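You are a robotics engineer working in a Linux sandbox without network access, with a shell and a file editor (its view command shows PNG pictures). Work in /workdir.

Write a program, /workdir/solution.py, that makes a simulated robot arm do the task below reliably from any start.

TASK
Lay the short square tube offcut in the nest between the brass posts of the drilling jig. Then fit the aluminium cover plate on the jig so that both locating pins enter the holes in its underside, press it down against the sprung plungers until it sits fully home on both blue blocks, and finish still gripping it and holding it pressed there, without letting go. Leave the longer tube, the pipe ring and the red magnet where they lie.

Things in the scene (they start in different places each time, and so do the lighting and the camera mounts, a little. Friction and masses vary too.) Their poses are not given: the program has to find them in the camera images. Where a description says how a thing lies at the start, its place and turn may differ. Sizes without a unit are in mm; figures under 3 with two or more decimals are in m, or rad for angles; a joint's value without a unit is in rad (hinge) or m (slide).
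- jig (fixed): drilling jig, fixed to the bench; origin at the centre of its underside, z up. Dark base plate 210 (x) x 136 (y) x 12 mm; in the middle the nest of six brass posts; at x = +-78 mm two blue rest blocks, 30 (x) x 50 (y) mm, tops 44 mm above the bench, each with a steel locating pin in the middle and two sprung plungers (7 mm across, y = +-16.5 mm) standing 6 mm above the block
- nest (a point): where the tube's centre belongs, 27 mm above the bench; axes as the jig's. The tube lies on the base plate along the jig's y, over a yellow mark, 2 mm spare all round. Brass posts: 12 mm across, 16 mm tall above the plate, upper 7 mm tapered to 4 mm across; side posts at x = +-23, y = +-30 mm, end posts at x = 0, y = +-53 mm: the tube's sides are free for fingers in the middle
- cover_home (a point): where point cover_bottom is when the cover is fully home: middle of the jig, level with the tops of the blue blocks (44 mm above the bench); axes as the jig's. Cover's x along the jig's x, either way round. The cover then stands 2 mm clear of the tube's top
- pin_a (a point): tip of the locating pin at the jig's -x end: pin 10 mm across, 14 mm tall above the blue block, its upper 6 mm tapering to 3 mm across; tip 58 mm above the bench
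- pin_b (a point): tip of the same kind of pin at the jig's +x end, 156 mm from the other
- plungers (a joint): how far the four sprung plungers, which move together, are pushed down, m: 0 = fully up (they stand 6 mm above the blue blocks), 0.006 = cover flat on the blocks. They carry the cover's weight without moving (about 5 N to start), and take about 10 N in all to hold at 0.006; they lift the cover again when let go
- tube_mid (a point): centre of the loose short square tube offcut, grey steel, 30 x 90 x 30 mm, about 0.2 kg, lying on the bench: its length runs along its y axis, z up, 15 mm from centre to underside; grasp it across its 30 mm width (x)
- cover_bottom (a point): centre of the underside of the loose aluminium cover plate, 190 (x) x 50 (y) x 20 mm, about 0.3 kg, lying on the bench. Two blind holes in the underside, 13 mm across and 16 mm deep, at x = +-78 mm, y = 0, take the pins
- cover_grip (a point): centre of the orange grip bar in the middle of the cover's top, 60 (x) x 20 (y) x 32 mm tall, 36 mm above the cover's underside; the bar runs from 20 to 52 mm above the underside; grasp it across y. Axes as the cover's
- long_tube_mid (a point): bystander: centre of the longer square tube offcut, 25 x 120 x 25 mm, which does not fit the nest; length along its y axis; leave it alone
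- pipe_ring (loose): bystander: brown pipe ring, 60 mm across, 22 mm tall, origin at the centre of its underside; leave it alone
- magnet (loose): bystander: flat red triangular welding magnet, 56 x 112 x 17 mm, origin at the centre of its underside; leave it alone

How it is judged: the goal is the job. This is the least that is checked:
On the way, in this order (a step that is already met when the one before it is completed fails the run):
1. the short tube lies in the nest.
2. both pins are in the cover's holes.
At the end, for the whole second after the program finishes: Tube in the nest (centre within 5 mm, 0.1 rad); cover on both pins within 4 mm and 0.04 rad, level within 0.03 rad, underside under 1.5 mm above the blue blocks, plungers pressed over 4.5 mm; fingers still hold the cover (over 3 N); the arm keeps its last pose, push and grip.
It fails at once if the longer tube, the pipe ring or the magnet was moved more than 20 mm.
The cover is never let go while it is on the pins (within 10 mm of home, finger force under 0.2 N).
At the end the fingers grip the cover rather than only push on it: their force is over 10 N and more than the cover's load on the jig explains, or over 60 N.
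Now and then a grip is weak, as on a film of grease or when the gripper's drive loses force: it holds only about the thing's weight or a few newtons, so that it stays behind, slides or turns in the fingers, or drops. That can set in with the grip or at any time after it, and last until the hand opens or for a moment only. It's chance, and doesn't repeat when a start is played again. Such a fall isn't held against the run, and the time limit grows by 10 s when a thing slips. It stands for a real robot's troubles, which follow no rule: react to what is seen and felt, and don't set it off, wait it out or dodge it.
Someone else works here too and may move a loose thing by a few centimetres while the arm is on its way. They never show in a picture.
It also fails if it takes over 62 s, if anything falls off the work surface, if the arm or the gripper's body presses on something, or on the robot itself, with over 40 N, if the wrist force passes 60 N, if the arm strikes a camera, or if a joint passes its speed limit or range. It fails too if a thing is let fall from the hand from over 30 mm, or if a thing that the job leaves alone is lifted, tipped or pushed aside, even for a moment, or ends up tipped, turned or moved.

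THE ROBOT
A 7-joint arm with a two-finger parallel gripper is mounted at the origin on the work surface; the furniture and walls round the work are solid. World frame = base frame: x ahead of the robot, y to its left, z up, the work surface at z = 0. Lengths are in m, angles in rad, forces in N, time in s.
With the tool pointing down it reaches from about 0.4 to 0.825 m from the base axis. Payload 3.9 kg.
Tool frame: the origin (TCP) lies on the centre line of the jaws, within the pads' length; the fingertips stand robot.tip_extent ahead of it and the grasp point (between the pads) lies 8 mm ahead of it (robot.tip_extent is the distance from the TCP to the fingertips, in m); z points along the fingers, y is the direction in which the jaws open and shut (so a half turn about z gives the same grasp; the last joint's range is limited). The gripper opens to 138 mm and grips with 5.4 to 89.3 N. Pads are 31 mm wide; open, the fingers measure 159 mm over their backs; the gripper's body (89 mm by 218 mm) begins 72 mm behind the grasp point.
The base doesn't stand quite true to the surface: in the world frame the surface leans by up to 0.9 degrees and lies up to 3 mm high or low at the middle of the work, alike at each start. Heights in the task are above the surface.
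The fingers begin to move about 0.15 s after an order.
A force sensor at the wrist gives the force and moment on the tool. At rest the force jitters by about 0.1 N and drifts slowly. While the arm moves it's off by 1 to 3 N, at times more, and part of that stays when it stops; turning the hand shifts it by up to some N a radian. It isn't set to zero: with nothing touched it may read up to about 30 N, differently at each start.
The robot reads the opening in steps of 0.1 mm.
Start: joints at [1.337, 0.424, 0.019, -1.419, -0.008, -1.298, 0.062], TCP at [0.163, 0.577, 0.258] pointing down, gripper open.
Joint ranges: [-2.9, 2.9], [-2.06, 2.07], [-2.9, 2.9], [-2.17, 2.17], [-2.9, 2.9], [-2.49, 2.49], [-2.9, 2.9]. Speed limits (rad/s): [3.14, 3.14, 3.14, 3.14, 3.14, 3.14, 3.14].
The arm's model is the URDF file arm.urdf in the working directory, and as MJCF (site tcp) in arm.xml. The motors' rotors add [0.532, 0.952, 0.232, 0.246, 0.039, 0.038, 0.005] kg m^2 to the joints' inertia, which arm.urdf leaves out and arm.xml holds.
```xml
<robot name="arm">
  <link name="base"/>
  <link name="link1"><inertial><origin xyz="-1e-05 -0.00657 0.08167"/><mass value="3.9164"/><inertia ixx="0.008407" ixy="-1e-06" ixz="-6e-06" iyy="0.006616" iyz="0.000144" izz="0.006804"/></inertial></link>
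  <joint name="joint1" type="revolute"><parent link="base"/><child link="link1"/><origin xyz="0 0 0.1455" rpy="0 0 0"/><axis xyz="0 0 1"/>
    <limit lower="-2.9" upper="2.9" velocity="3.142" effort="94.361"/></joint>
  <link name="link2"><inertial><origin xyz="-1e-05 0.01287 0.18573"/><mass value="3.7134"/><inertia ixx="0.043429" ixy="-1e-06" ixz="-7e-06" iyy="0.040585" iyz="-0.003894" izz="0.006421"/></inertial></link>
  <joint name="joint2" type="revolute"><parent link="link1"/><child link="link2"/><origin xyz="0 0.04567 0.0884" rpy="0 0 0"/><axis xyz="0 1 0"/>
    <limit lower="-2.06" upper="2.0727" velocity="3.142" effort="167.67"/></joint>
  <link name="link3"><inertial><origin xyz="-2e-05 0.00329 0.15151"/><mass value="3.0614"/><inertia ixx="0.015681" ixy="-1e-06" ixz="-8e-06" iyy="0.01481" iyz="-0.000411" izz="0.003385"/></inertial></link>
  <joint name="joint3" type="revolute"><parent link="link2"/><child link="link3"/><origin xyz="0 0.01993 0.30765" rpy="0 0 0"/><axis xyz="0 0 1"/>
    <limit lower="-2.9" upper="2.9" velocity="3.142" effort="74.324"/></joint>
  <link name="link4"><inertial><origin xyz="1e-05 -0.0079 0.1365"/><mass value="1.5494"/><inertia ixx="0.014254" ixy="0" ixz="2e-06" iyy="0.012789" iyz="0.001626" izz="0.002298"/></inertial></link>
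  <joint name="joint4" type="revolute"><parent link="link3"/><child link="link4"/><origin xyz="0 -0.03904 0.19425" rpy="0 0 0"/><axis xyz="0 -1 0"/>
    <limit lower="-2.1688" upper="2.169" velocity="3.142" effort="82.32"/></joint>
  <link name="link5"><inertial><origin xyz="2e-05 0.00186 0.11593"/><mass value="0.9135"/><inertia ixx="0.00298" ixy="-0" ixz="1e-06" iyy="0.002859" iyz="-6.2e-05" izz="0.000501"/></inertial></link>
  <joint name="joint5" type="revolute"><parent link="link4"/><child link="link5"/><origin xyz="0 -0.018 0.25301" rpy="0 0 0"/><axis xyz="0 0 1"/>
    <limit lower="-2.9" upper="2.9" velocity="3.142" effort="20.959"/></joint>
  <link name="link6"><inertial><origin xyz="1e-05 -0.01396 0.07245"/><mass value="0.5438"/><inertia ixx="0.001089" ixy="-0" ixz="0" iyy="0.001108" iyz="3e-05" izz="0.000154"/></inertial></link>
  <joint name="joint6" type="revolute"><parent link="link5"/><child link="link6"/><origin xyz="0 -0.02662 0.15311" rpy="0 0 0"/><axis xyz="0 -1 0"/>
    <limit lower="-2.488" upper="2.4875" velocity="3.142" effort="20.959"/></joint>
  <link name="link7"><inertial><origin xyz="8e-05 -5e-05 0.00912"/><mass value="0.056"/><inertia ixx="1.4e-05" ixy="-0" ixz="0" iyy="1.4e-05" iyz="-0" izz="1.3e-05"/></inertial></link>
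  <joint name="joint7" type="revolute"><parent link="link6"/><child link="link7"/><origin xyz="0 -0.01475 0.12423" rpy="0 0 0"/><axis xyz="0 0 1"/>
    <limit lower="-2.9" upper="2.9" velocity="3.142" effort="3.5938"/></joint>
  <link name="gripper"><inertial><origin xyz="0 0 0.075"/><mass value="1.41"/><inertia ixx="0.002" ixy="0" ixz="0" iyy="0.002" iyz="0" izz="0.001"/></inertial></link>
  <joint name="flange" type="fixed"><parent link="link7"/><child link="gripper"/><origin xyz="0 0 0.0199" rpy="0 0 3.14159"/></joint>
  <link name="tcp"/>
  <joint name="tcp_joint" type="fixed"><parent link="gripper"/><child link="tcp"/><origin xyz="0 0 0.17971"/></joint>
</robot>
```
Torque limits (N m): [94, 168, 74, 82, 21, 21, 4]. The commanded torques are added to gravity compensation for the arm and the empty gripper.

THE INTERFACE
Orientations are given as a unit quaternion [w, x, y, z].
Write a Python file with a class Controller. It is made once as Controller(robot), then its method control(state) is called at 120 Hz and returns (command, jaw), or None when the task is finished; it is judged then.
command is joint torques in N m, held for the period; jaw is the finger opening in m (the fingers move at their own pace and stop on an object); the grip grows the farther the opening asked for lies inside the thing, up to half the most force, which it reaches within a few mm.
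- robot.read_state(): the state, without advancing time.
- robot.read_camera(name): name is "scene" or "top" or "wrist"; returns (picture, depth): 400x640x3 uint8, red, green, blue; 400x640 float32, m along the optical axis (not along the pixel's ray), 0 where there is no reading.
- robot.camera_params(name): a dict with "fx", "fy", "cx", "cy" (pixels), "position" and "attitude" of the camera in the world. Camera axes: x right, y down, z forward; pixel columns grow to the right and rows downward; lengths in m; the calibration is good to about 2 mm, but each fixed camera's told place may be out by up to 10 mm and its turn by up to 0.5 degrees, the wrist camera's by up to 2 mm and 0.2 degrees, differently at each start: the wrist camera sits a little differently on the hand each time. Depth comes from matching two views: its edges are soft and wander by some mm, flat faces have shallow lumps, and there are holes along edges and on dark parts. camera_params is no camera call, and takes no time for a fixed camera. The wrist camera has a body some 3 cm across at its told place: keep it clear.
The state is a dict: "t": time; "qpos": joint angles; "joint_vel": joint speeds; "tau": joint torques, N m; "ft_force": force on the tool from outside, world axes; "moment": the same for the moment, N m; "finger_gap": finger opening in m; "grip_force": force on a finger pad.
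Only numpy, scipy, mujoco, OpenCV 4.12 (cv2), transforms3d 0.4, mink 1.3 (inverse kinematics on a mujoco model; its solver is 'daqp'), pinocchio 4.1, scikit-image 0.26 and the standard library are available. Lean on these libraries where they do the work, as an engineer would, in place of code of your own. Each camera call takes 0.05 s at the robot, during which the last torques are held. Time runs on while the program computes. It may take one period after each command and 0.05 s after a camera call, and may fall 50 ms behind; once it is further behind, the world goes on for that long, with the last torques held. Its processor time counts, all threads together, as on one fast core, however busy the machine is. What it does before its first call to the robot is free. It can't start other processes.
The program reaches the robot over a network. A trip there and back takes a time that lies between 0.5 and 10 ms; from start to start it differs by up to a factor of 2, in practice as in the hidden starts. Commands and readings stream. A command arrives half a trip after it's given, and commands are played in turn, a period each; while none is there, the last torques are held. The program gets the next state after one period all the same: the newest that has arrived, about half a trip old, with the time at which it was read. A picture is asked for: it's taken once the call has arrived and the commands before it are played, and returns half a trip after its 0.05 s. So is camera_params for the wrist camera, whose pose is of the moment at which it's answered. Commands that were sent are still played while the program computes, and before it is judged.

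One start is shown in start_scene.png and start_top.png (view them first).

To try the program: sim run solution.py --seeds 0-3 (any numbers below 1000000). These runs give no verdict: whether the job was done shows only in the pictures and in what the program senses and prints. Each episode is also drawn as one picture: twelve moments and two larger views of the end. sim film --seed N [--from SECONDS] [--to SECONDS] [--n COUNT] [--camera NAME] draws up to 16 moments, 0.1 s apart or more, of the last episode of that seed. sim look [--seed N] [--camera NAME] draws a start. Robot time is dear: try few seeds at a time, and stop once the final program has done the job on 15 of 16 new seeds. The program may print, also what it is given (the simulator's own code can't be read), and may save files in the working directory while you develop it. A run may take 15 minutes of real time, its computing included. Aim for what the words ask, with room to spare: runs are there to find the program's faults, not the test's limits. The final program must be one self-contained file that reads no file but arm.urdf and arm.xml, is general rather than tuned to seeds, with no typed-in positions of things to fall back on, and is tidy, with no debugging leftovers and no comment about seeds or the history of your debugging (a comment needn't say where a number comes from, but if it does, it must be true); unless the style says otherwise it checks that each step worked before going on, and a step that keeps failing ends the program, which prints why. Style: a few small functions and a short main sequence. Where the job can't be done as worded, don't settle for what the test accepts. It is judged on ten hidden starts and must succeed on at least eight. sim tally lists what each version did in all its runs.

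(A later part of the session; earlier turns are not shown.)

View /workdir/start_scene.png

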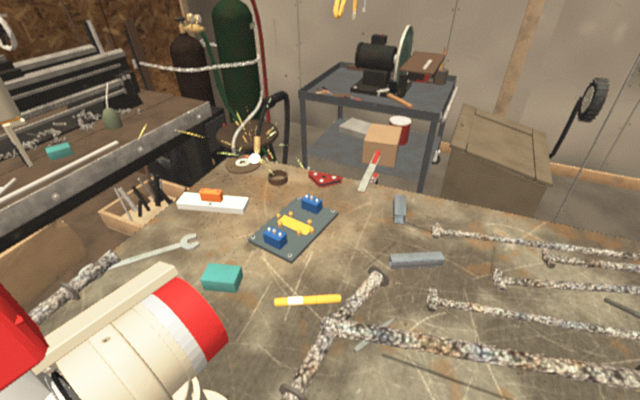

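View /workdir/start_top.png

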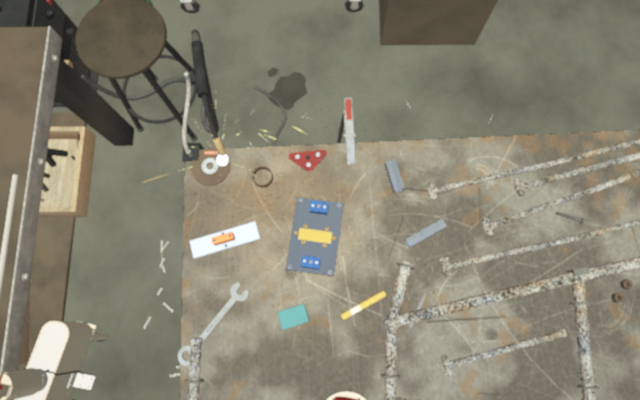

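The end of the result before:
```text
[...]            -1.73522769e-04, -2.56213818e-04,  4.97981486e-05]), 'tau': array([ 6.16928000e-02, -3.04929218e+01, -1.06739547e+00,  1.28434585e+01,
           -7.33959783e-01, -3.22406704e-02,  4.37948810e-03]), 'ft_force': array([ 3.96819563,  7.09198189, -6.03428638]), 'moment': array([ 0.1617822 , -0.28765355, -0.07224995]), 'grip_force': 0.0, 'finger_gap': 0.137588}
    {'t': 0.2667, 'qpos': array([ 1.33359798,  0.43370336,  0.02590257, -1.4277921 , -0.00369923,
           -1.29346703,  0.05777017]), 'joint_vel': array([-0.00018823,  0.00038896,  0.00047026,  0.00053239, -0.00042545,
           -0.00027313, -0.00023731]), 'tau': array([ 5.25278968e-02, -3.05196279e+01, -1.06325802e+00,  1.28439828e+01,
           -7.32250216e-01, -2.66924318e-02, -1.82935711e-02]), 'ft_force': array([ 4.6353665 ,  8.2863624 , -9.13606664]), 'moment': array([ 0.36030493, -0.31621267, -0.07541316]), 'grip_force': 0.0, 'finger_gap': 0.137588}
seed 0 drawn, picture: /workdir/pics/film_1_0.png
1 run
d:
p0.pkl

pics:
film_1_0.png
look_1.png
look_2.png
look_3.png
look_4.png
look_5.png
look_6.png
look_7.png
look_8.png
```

```bash
cd /workdir; cat > v0.py <<'E'
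import pickle,numpy as np,cv2,mujoco
from transforms3d.quaternions import quat2mat
np.set_printoptions(precision=4,suppress=True)
o=pickle.load(open('d/p0.pkl','rb'))
m=mujoco.MjModel.from_xml_path('arm.xml');d=mujoco.MjData(m);d.qpos[:]=o['st']['qpos'];mujoco.mj_forward(m,d)
p=d.site_xpos[0];R=d.site_xmat[0].reshape(3,3);print(p,R, d.qfrc_bias)
c=o['wrist'][1];print(R.T@(c['position']-p),R.T@quat2mat(c['attitude']))
M=np.zeros((7,7));mujoco.mj_fullM(m,M,d.qM) if hasattr(d,'qM') else None;print(M)
ims=[]
for k in('scene','top','wrist'):
    (im,z),c=o[k];v,u=np.indices(z.shape)
    P=np.dstack([(u-c['cx'])/c['fx']*z,(v-c['cy'])/c['fy']*z,z])@quat2mat(c['attitude']).T+c['position']
    h=cv2.applyColorMap(np.clip((P[...,2]+.02)/.1*255,0,255).astype('uint8'),cv2.COLORMAP_TURBO);h[z==0]=0
    ims.append(np.hstack([im[...,::-1],h]))
    if k=='top':
        for uv in[(315,236),(222,238),(395,176),(426,232),(262,176),(308,158),(350,150),(185,150),(400,270),(222,160),(640-1,135)]: print(uv,P[uv[1],uv[0]])
cv2.imwrite('m.png',np.vstack(ims))
E
python v0.py; python -c "import mujoco;print(mujoco.__version__)"
```

View /workdir/m.png

```text
[0.1591 0.5737 0.2471] [[ 0.2666  0.9637 -0.0126]
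 [ 0.9635 -0.2668 -0.0209]
 [-0.0235 -0.0065 -0.9997]] [  0.     -30.7462  -1.1262  12.7374  -0.7345  -0.0807   0.    ]
[ 0.0827 -0.0114 -0.1613] [[ 0.001  -0.9638 -0.2668]
 [ 1.      0.001   0.0001]
 [ 0.0002 -0.2668  0.9638]]
3.10.0
Traceback (most recent call last):
  File "/workdir/v0.py", line 8, in <module>
    M=np.zeros((7,7));mujoco.mj_fullM(m,M,d.qM) if hasattr(d,'qM') else None;print(M)
                      ~~~~~~~~~~~~~~~^^^^^^^^^^
TypeError: mj_fullM(): incompatible function arguments. The following argument types are supported:
    1. (m: mujoco._structs.MjModel, d: mujoco._structs.MjData, dst: typing.Annotated[numpy.typing.NDArray[numpy.float64], "[m, n]", "flags.writeable", "flags.c_contiguous"]) -> None

Invoked with: <mujoco._structs.MjModel object at 0x7f9f115d8e70>, array([[0., 0., 0., 0., 0., 0., 0.],
       [0., 0., 0., 0., 0., 0., 0.],
       [0., 0., 0., 0., 0., 0., 0.],
       [0., 0., 0., 0., 0., 0., 0.],
       [0., 0., 0., 0., 0., 0., 0.],
       [0., 0., 0., 0., 0., 0., 0.],
       [0., 0., 0., 0., 0., 0., 0.]]), array([ 1.9361,  3.4324, -0.1427,  0.8805,  0.1222,  0.8556,  0.8979,
        0.0166, -0.5884,  0.0115,  0.1125, -0.0373,  0.1675,  0.0401,
        0.2038,  0.1132, -0.0039,  0.1131,  0.0325,  0.0502,  0.0127,
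        0.0063, -0.    ,  0.0003,  0.    , -0.0009,  0.    , -0.001 ])
```

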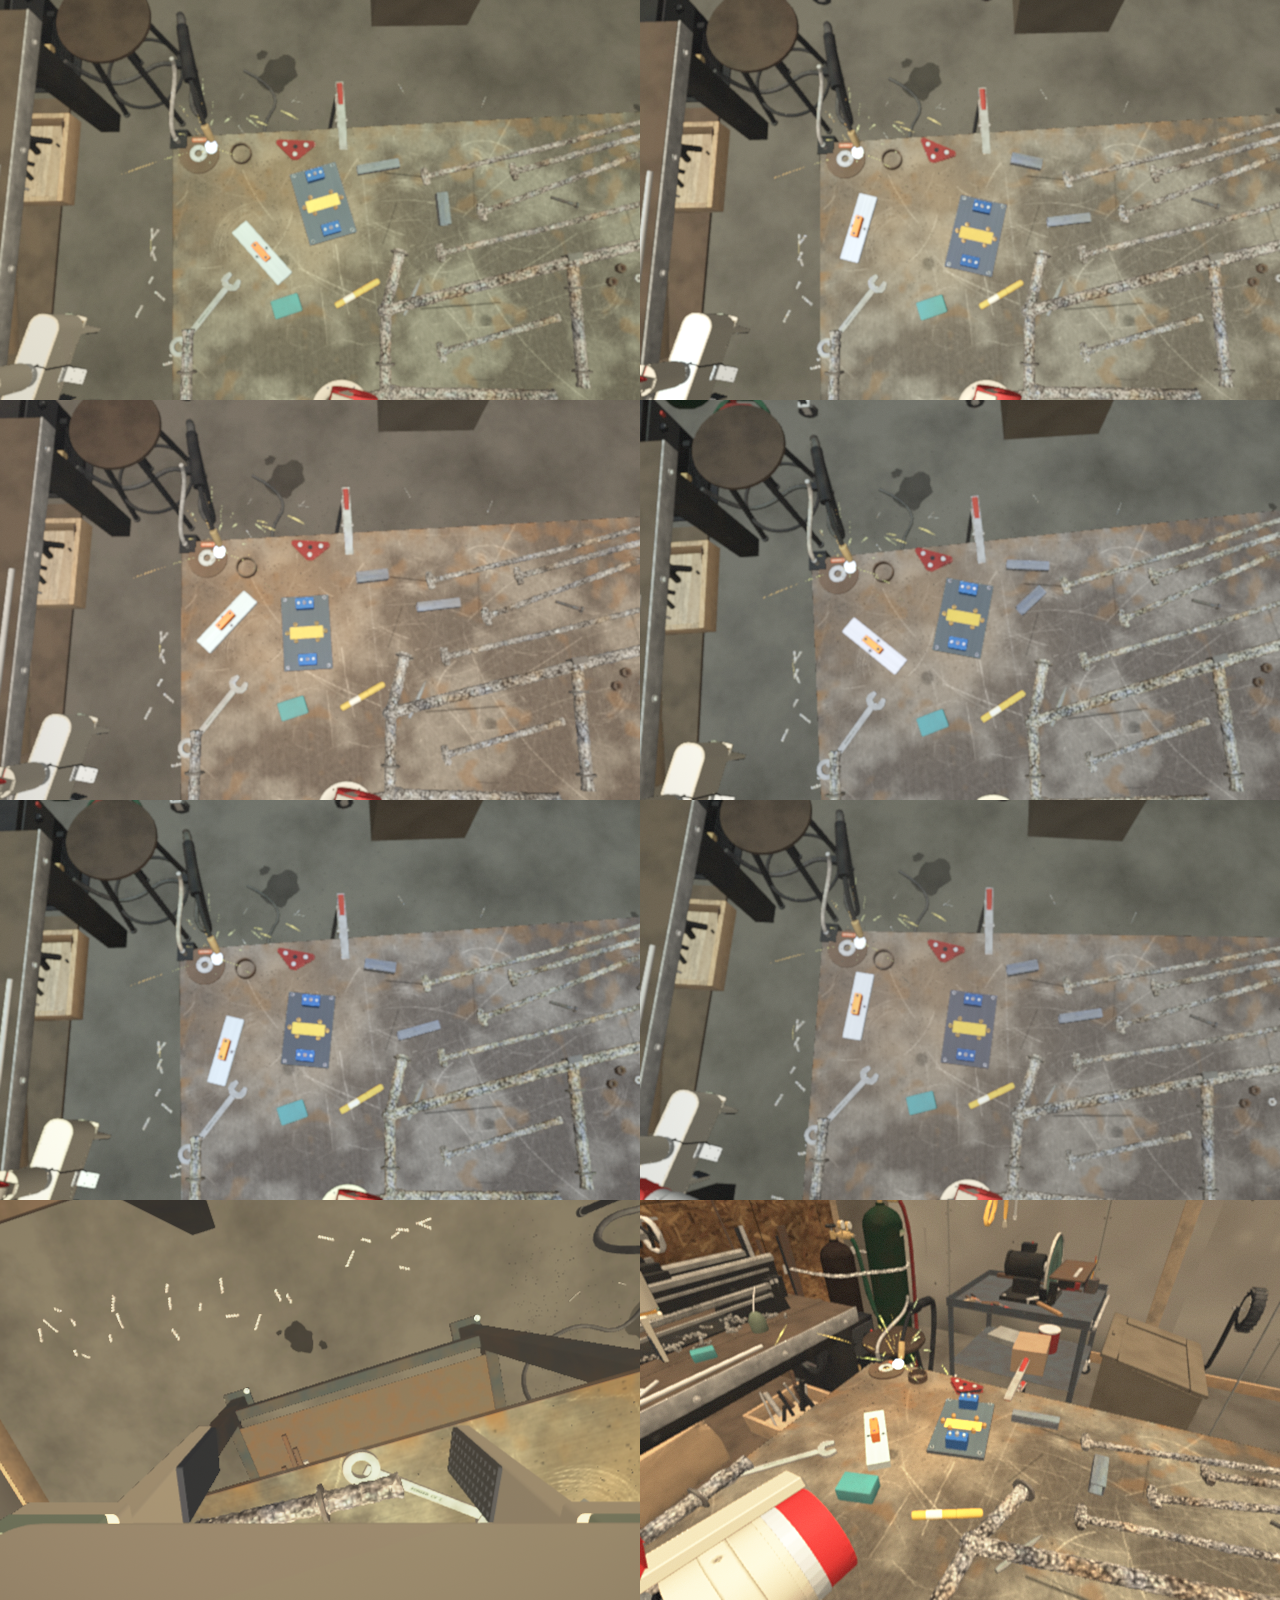

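```bash
cd /workdir; sed -i 's/^M=np.zeros.*/M=np.zeros((7,7));mujoco.mj_fullM(m,d,M);print(M)/' v0.py; python v0.py
```

View /workdir/m.png

```text
[0.1591 0.5737 0.2471] [[ 0.2666  0.9637 -0.0126]
 [ 0.9635 -0.2668 -0.0209]
 [-0.0235 -0.0065 -0.9997]] [  0.     -30.7462  -1.1262  12.7374  -0.7345  -0.0807   0.    ]
[ 0.0827 -0.0114 -0.1613] [[ 0.001  -0.9638 -0.2668]
 [ 1.      0.001   0.0001]
 [ 0.0002 -0.2668  0.9638]]
[[ 1.9361 -0.1427  0.8556  0.0115  0.2038  0.0127 -0.001 ]
 [-0.1427  3.4324  0.1222 -0.5884  0.0401  0.0502  0.    ]
 [ 0.8556  0.1222  0.8805  0.0166  0.1675  0.0325 -0.0009]
 [ 0.0115 -0.5884  0.0166  0.8979 -0.0373  0.1131  0.    ]
 [ 0.2038  0.0401  0.1675 -0.0373  0.1125 -0.0039  0.0003]
 [ 0.0127  0.0502  0.0325  0.1131 -0.0039  0.1132 -0.    ]
 [-0.001   0.     -0.0009  0.      0.0003 -0.      0.0063]]
(315, 236) [0.4879 0.0838 0.0059]
(222, 238) [0.4817 0.3387 0.0201]
(395, 176) [ 0.6603 -0.1457  0.0032]
(426, 232) [ 0.4973 -0.2257  0.006 ]
(262, 176) [0.663  0.2353 0.0002]
(308, 158) [0.7103 0.1031 0.0192]
(350, 150) [ 0.7336 -0.0171  0.0193]
(185, 150) [0.7417 0.4592 0.0015]
(400, 270) [0.2853 0.066  1.3496]
(222, 160) [0.706  0.3479 0.0173]
(639, 135) [ 0.7781 -0.8602  0.0122]
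```

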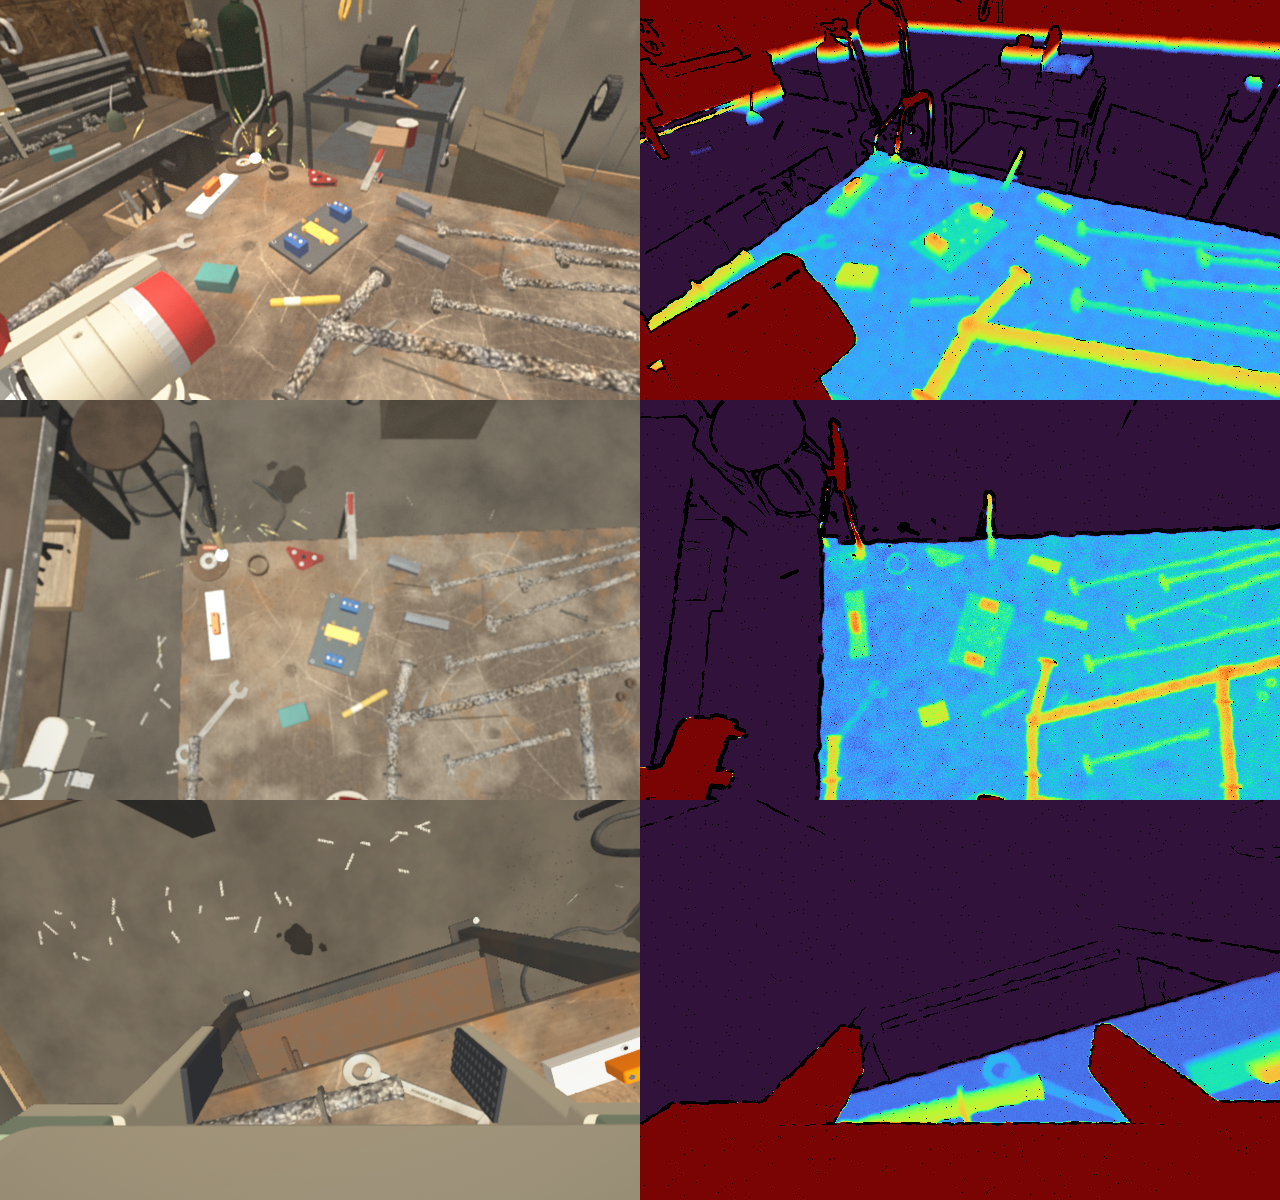

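```bash
cd /workdir; cat > probe1.py <<'E'
import numpy as np, pickle, mujoco
from scipy.spatial.transform import Rotation as Rot
KP=np.array([600,900,300,300,60,60,8.]);KD=np.array([35,55,16,16,2.5,2.5,.25])
def down(y): return Rot.from_euler('z',y).as_matrix()@np.diag([1,-1,-1.])
class Controller:
    def __init__(s, robot):
        s.r=robot; s.m=mujoco.MjModel.from_xml_path('arm.xml'); s.d=mujoco.MjData(s.m); s.m.opt.gravity[:]=0
        s.g=s.main(); s.log=[]; s.pics=[]; s.jaw=.138; s.q=None
    def fk(s,q):
        s.d.qpos[:]=q; mujoco.mj_kinematics(s.m,s.d); mujoco.mj_comPos(s.m,s.d)
        J=np.zeros((6,7)); mujoco.mj_jacSite(s.m,s.d,J[:3],J[3:],0)
        return s.d.site_xpos[0].copy(), s.d.site_xmat[0].reshape(3,3).copy(), J
    def ik(s,q,p,R):
        q=q.copy()
        for i in range(3):
            a,A,J=s.fk(q); e=np.r_[p-a,Rot.from_matrix(R@A.T).as_rotvec()]
            k=[0,1,3,4,5,6]; q[k]+=np.linalg.solve(J[:,k],e)
        return q
    def move(s,p,y,T):
        p0,R0,_=s.fk(s.q); y0=np.arctan2(R0[1,0],R0[0,0]); E=Rot.from_matrix(R0@down(y0).T).as_rotvec()
        n=int(T*120)
        for i in range(1,n+1):
            u=i/n; u=u**3*(10-15*u+6*u*u)
            q=s.ik(s.q,p0+u*(np.array(p)-p0),Rot.from_rotvec(E*(1-u)).as_matrix()@down(y0+u*(y-y0)))
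            v=(q-s.q)*120; s.a=(v-s.v)*120; s.v=v; s.q=q; yield
        s.v=s.v*0;s.a=s.a*0
    def wait(s,T):
        for i in range(int(T*120)): yield
    def pic(s):
        yield from s.wait(.6)
        s.pics.append((s.r.read_camera('wrist'),s.r.camera_params('wrist'),s.r.read_state()))
    def main(s):
        yield from s.wait(.6)
        for p,y,T in [((.5,.35,.2),0,2),((.5,.35,.12),0,1),((.495,.008,.2),-.3,1.6),((.495,.008,.12),-.3,1),((.495,.008,.12),1.27,1.5),((.495,.008,.12),-1.87,2.5),((.695,-.17,.15),-1.87,1.5),((.695,-.17,.08),-1.87,1)]:
            yield from s.move(p,y,T); yield from s.pic()
        s.jaw=.06
        yield from s.move((.695,-.17,.1),-1.87,2); yield from s.pic()
        pickle.dump((s.log,s.pics),open('d/p1.pkl','wb'))
    def control(s, st):
        if s.q is None: s.q=st['qpos'].copy(); s.v=np.zeros(7); s.a=np.zeros(7)
        try: next(s.g)
        except StopIteration: return None
        st=s.r.read_state()
        s.d.qpos[:]=s.q; s.d.qvel[:]=s.v; s.d.qacc[:]=s.a; mujoco.mj_inverse(s.m,s.d); ff=s.d.qfrc_inverse.copy()
        tau=ff+KP*(s.q-st['qpos'])+KD*(s.v-st['joint_vel'])
        s.log.append(np.r_[st['t'],s.q,s.v,st['qpos'],st['joint_vel'],tau,ff,st['tau'],st['ft_force'],st['moment'],st['finger_gap'],st['grip_force']])
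        return tau,s.jaw
E
sim run probe1.py --seeds 0
cat > v1.py <<'E'
import pickle,numpy as np,cv2,mujoco
from transforms3d.quaternions import quat2mat
np.set_printoptions(precision=4,suppress=True,linewidth=170)
log,pics=pickle.load(open('d/p1.pkl','rb'));L=np.array(log)
m=mujoco.MjModel.from_xml_path('arm.xml');d=mujoco.MjData(m)
ims=[]
for (im,z),c,st in pics:
    d.qpos[:]=st['qpos'];mujoco.mj_forward(m,d);p=d.site_xpos[0];R=d.site_xmat[0].reshape(3,3)
    print(p,R.T@(c['position']-p),(R.T@quat2mat(c['attitude']))[:,2],st['ft_force'])
    v,u=np.indices(z.shape)
    P=np.dstack([(u-c['cx'])/c['fx']*z,(v-c['cy'])/c['fy']*z,z])@quat2mat(c['attitude']).T+c['position']
    h=cv2.applyColorMap(np.clip((P[...,2]+.02)/.1*255,0,255).astype('uint8'),cv2.COLORMAP_TURBO);h[z==0]=0
    ims.append(np.hstack([im[...,::-1],h]))
cv2.imwrite('m.png',np.vstack([ims[i] for i in (1,2,3,4,7)]))
import matplotlib; matplotlib.use('Agg'); import matplotlib.pyplot as plt
f,a=plt.subplots(8,3,figsize=(20,16));t=L[:,0]
for j in range(7):
    a[j,0].plot(t,L[:,1+j]-L[:,15+j]);a[j,1].plot(t,L[:,22+j],t,L[:,8+j]);a[j,2].plot(L[:,22+j],L[:,29+j]-L[:,36+j],'.',ms=2)
a[7,0].plot(t,L[:,50:53]);a[7,1].plot(t,L[:,53:56]);a[7,2].plot(t,L[:,56])
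plt.tight_layout();plt.savefig('g.png',dpi=80)
E
python v1.py
```

```text
seed 0: ran (21.87 s)
  peaks (forces smoothed over 0.04 s; joint_speed as a share of its limit): {'wrist_N': 5.21, 'joint_speed': 0.75}
seed 0 drawn, picture: /workdir/pics/film_2_0.png
1 run
[0.4879 0.3465 0.1996] [ 0.0816 -0.0114 -0.1608] [-0.2734  0.0005  0.9619] [ 9.4196  1.3051 -8.9954]
[0.5038 0.3599 0.1354] [ 0.0816 -0.0114 -0.1608] [-0.2734  0.0005  0.9619] [ 9.3004  1.4953 -8.8589]
[0.5058 0.0105 0.1994] [ 0.0816 -0.0114 -0.1608] [-0.2734  0.0005  0.9619] [ 9.4642 -0.5132 -7.6948]
[0.5043 0.0089 0.1323] [ 0.0816 -0.0114 -0.1608] [-0.2734  0.0005  0.9619] [ 9.2003 -0.7401 -8.687 ]
[0.5043 0.0089 0.1323] [ 0.0816 -0.0114 -0.1608] [-0.2734  0.0005  0.9619] [ 4.3836  7.0691 -8.8381]
[0.5043 0.0088 0.1323] [ 0.0816 -0.0114 -0.1608] [-0.2734  0.0005  0.9619] [ 1.1361 -5.5193 -8.8059]
[ 0.6908 -0.1633  0.1523] [ 0.0816 -0.0114 -0.1608] [-0.2734  0.0005  0.9619] [ 1.2414 -5.7975 -8.8411]
[ 0.706  -0.1657  0.0993] [ 0.0816 -0.0114 -0.1608] [-0.2734  0.0005  0.9619] [ 1.0738 -5.5395 -9.0159]
[ 0.7009 -0.1647  0.0992] [ 0.0816 -0.0114 -0.1608] [-0.2734  0.0005  0.9619] [ 1.3776 -5.552  -8.8639]
Traceback (most recent call last):
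  File "/workdir/v1.py", line 15, in <module>
    import matplotlib; matplotlib.use('Agg'); import matplotlib.pyplot as plt
    ^^^^^^^^^^^^^^^^^
ModuleNotFoundError: No module named 'matplotlib'
```

```bash
cd /workdir; cat > plot.py <<'E'
import numpy as np,cv2
C=[(200,0,0),(0,0,220),(0,150,0),(0,0,0),(200,0,200),(0,170,220),(150,150,0)]
def panel(x,ys,title='',w=600,h=170,dots=False):
    im=np.full((h,w,3),255,np.uint8);ys=np.array(ys,float).reshape(-1,len(x));lo,hi=ys.min(),ys.max()+1e-9;x=np.array(x)
    X=((x-x.min())/(np.ptp(x)+1e-9)*(w-10)+5)
    if lo<0<hi: y0=int(h-5-(0-lo)/(hi-lo)*(h-10));cv2.line(im,(0,y0),(w,y0),(200,200,200))
    for y,c in zip(ys,C):
        P=np.c_[X,h-5-(y-lo)/(hi-lo)*(h-10)].astype(np.int32)
        if dots: im[P[:,1],P[:,0]]=c
        else: cv2.polylines(im,[P],False,c)
    cv2.putText(im,f'{title} y[{lo:.4g},{hi:.4g}] x[{x.min():.3g},{x.max():.3g}]',(5,13),0,.45,(0,0,0));cv2.rectangle(im,(0,0),(w-1,h-1),(0,0,0))
    return im
def save(rows,n='g.png'): cv2.imwrite(n,np.vstack([np.hstack(r) for r in rows]))
E
sed -i '/^import matplotlib/,$d' v1.py; cat >> v1.py <<'E'
from plot import *
t=L[:,0]
save([[panel(t,L[:,1+j]-L[:,15+j],f'e{j+1}'),panel(t,[L[:,22+j],L[:,8+j]],'v'),panel(L[:,22+j],L[:,29+j]-L[:,36+j],'fb vs v',dots=True)] for j in range(7)]+[[panel(t,L[:,50:53].T),panel(t,L[:,53:56].T),panel(t,L[:,56])]])
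E
python v1.py >/dev/null
```

View /workdir/g.png

View /workdir/m.png

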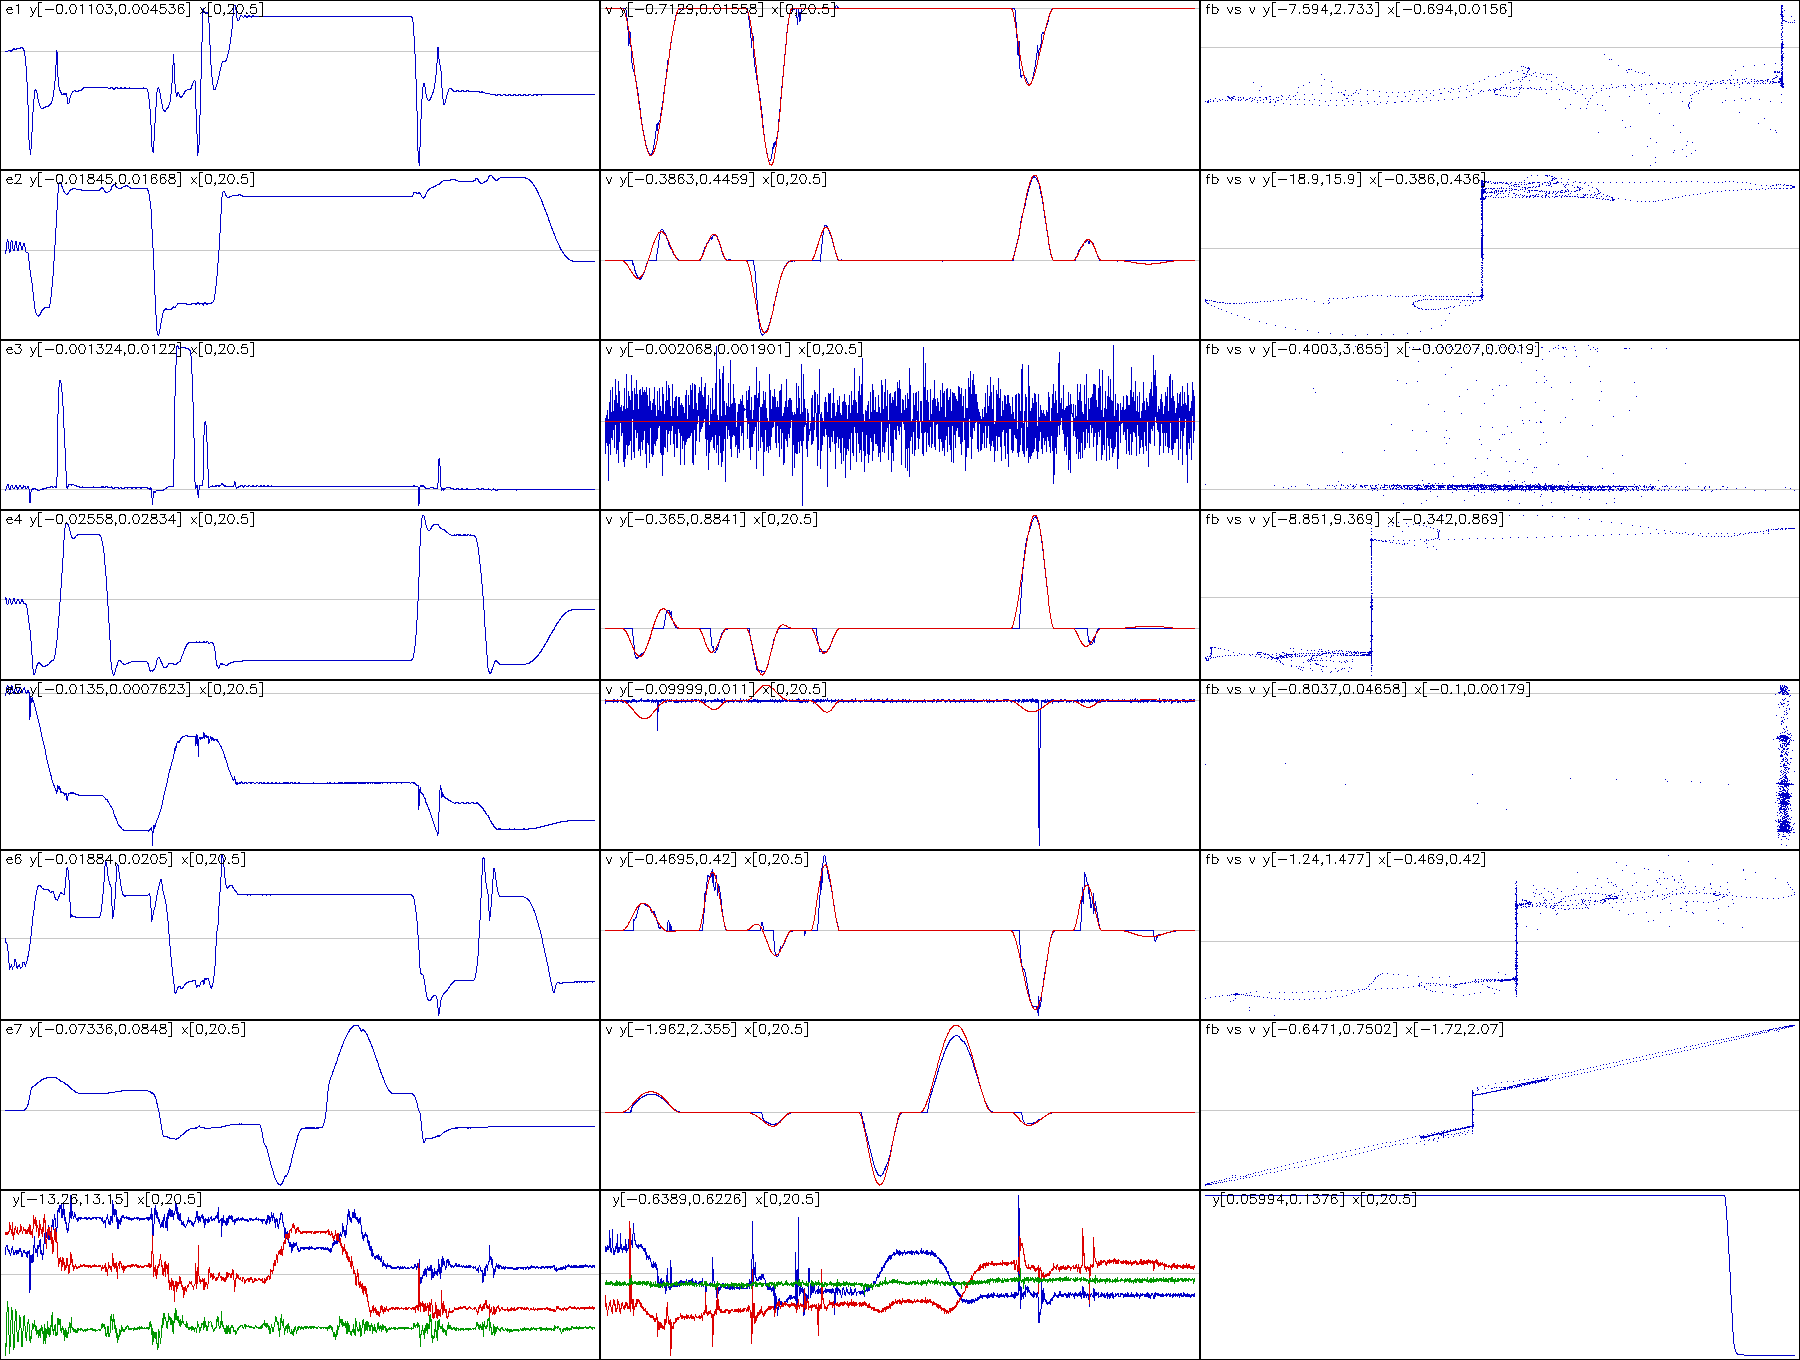

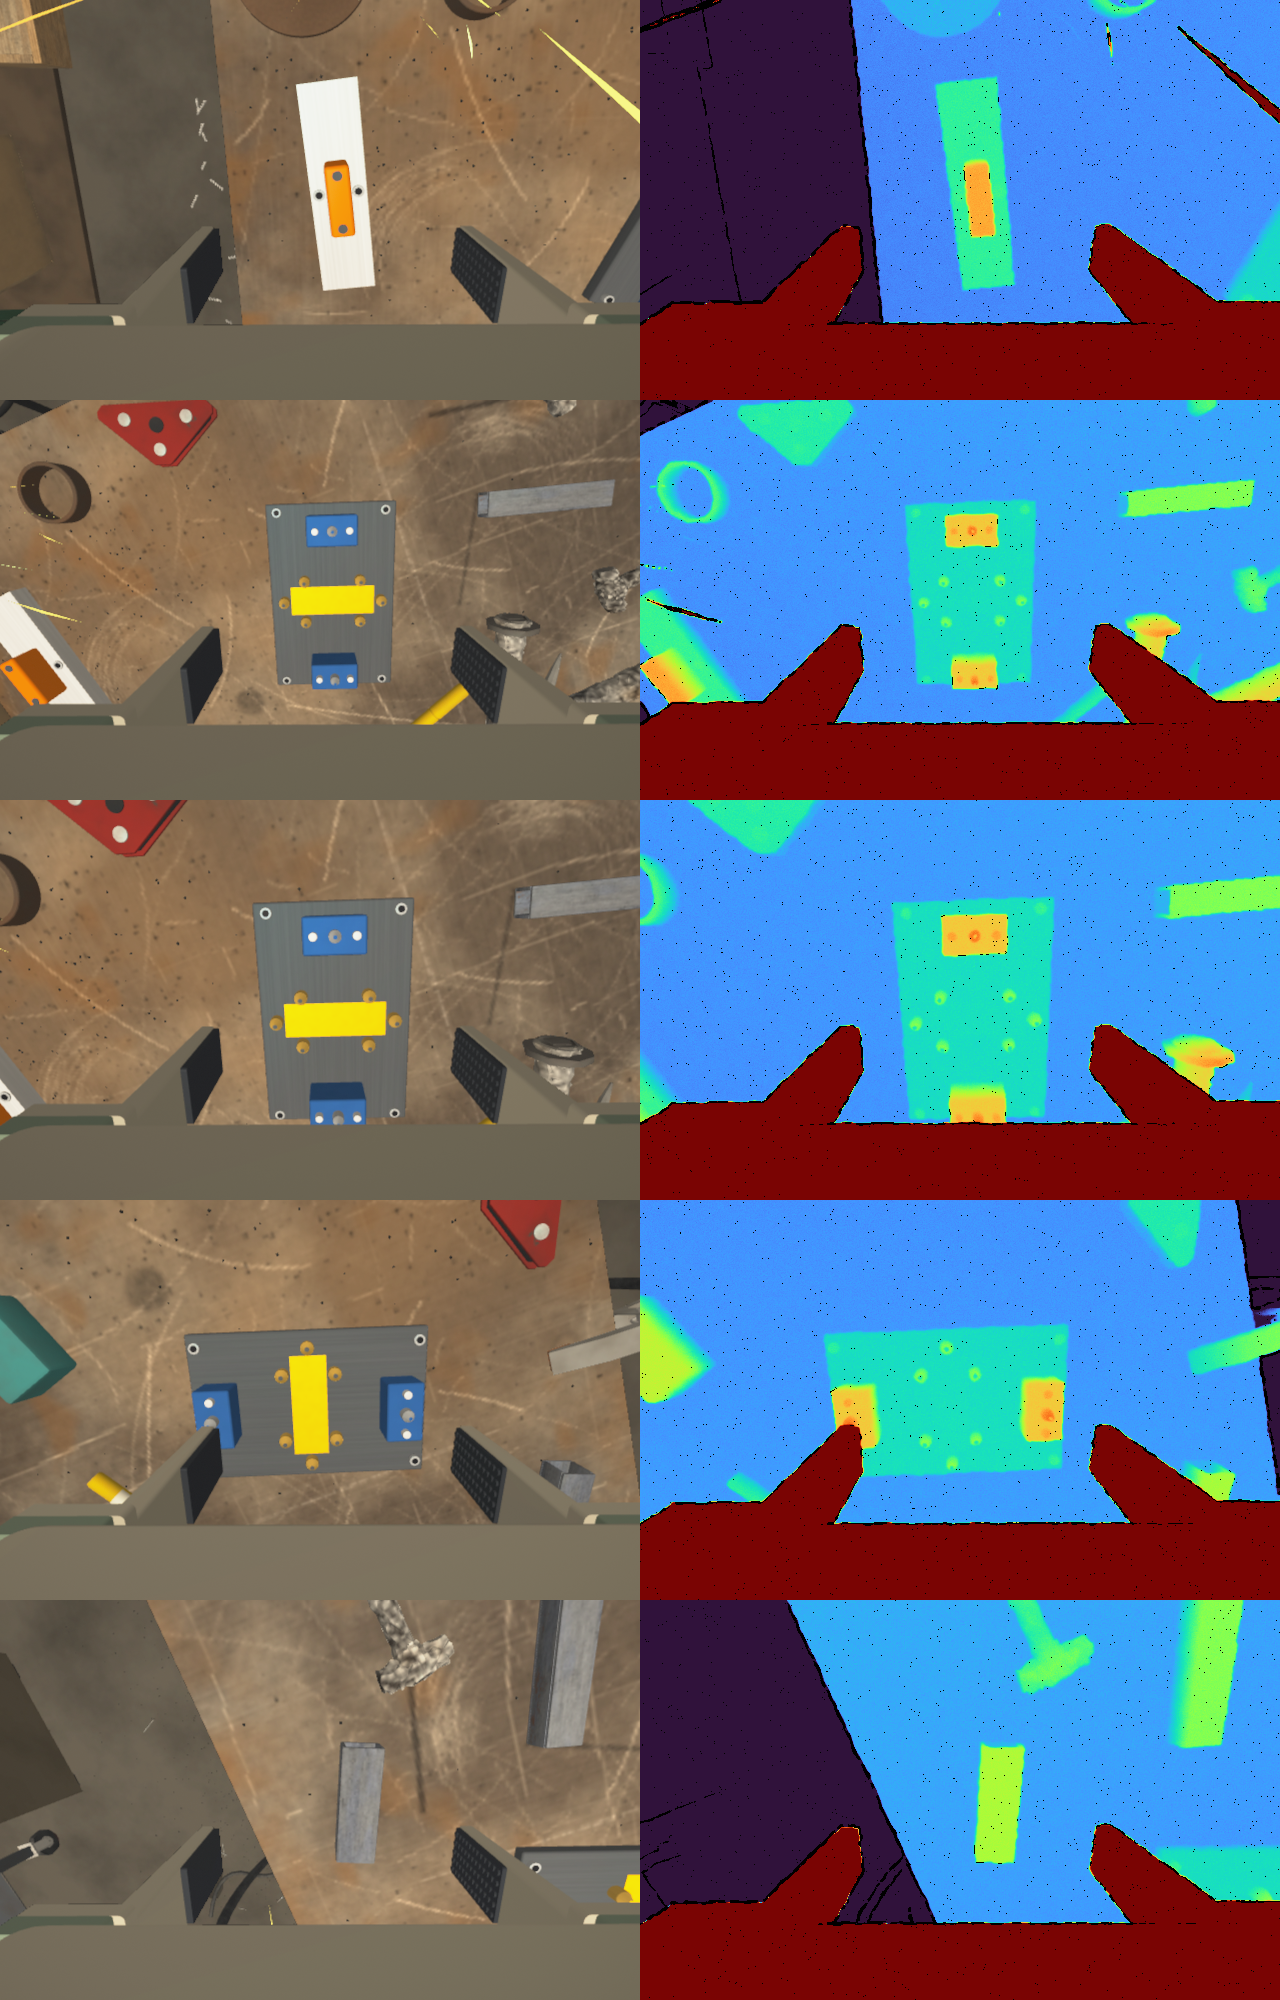

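```bash
cd /workdir; cat > v2.py <<'E'
import pickle,numpy as np,sys
from plot import *
np.set_printoptions(precision=4,suppress=True,linewidth=170)
log,pics=pickle.load(open('d/p1.pkl','rb'));L=np.array(log)
t=L[:,0];print(np.unique(np.round(np.diff(t),4),return_counts=True))
q=L[:,15:22];v=L[:,22:29];tau=L[:,43:50];fb=L[:,29:36]-L[:,36:43]
th=np.vstack([np.zeros(7),np.cumsum((v[1:]+v[:-1])/2*np.diff(t)[:,None],0)])+q[0]
k=t<9
save([[panel(t[k],(th-q)[k,j],f'th-q {j+1}',w=900),panel(t[k],[tau[k,j]],'tau',w=500),panel((th-q)[k,j],tau[k,j],'tau vs defl',dots=True,w=400)] for j in range(7)])
for j in range(7):
    k=abs(v[:,j])>.05
    if k.sum()>30:
        s=np.sign(v[k,j]);A=np.c_[s,v[k,j],s*abs(tau[k,j]),np.ones(k.sum())];x=np.linalg.lstsq(A,fb[k,j],rcond=None)[0];print(j+1,x,np.std(A@x-fb[k,j]),abs(tau[k,j]).min(),abs(tau[k,j]).max())
print(q[-100:].std(0),tau[-100:].std(0))
E
python v2.py
```

View /workdir/g.png

```text
(array([0.0083, 0.0084, 0.0583, 0.0584, 0.0666, 0.0667]), array([1601,  802,    5,    1,    1,    1]))
1 [ 0.8118  0.897   0.4625 -0.8118] 0.6507491397043563 0.03313867943067374 8.189346448971984
2 [5.0836 0.5531 0.2432 2.631 ] 1.0762167098750208 9.381950457078132 52.37102167749115
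4 [ 7.7502  0.279  -0.0651  0.6933] 0.6243494805377653 3.8599771923706405 20.352387601231325
6 [ 0.2576  0.3316  0.6943 -0.0154] 0.09249731790983415 0.09385502507713198 1.4412459113130596
7 [ 0.0427  0.2878  0.6974 -0.0002] 0.00936152732544587 0.09460272326237737 0.24891112027569268
[0.     0.     0.     0.     0.     0.0001 0.    ] [0.0207 0.0405 0.0114 0.0197 0.0085 0.0096 0.0086]
```

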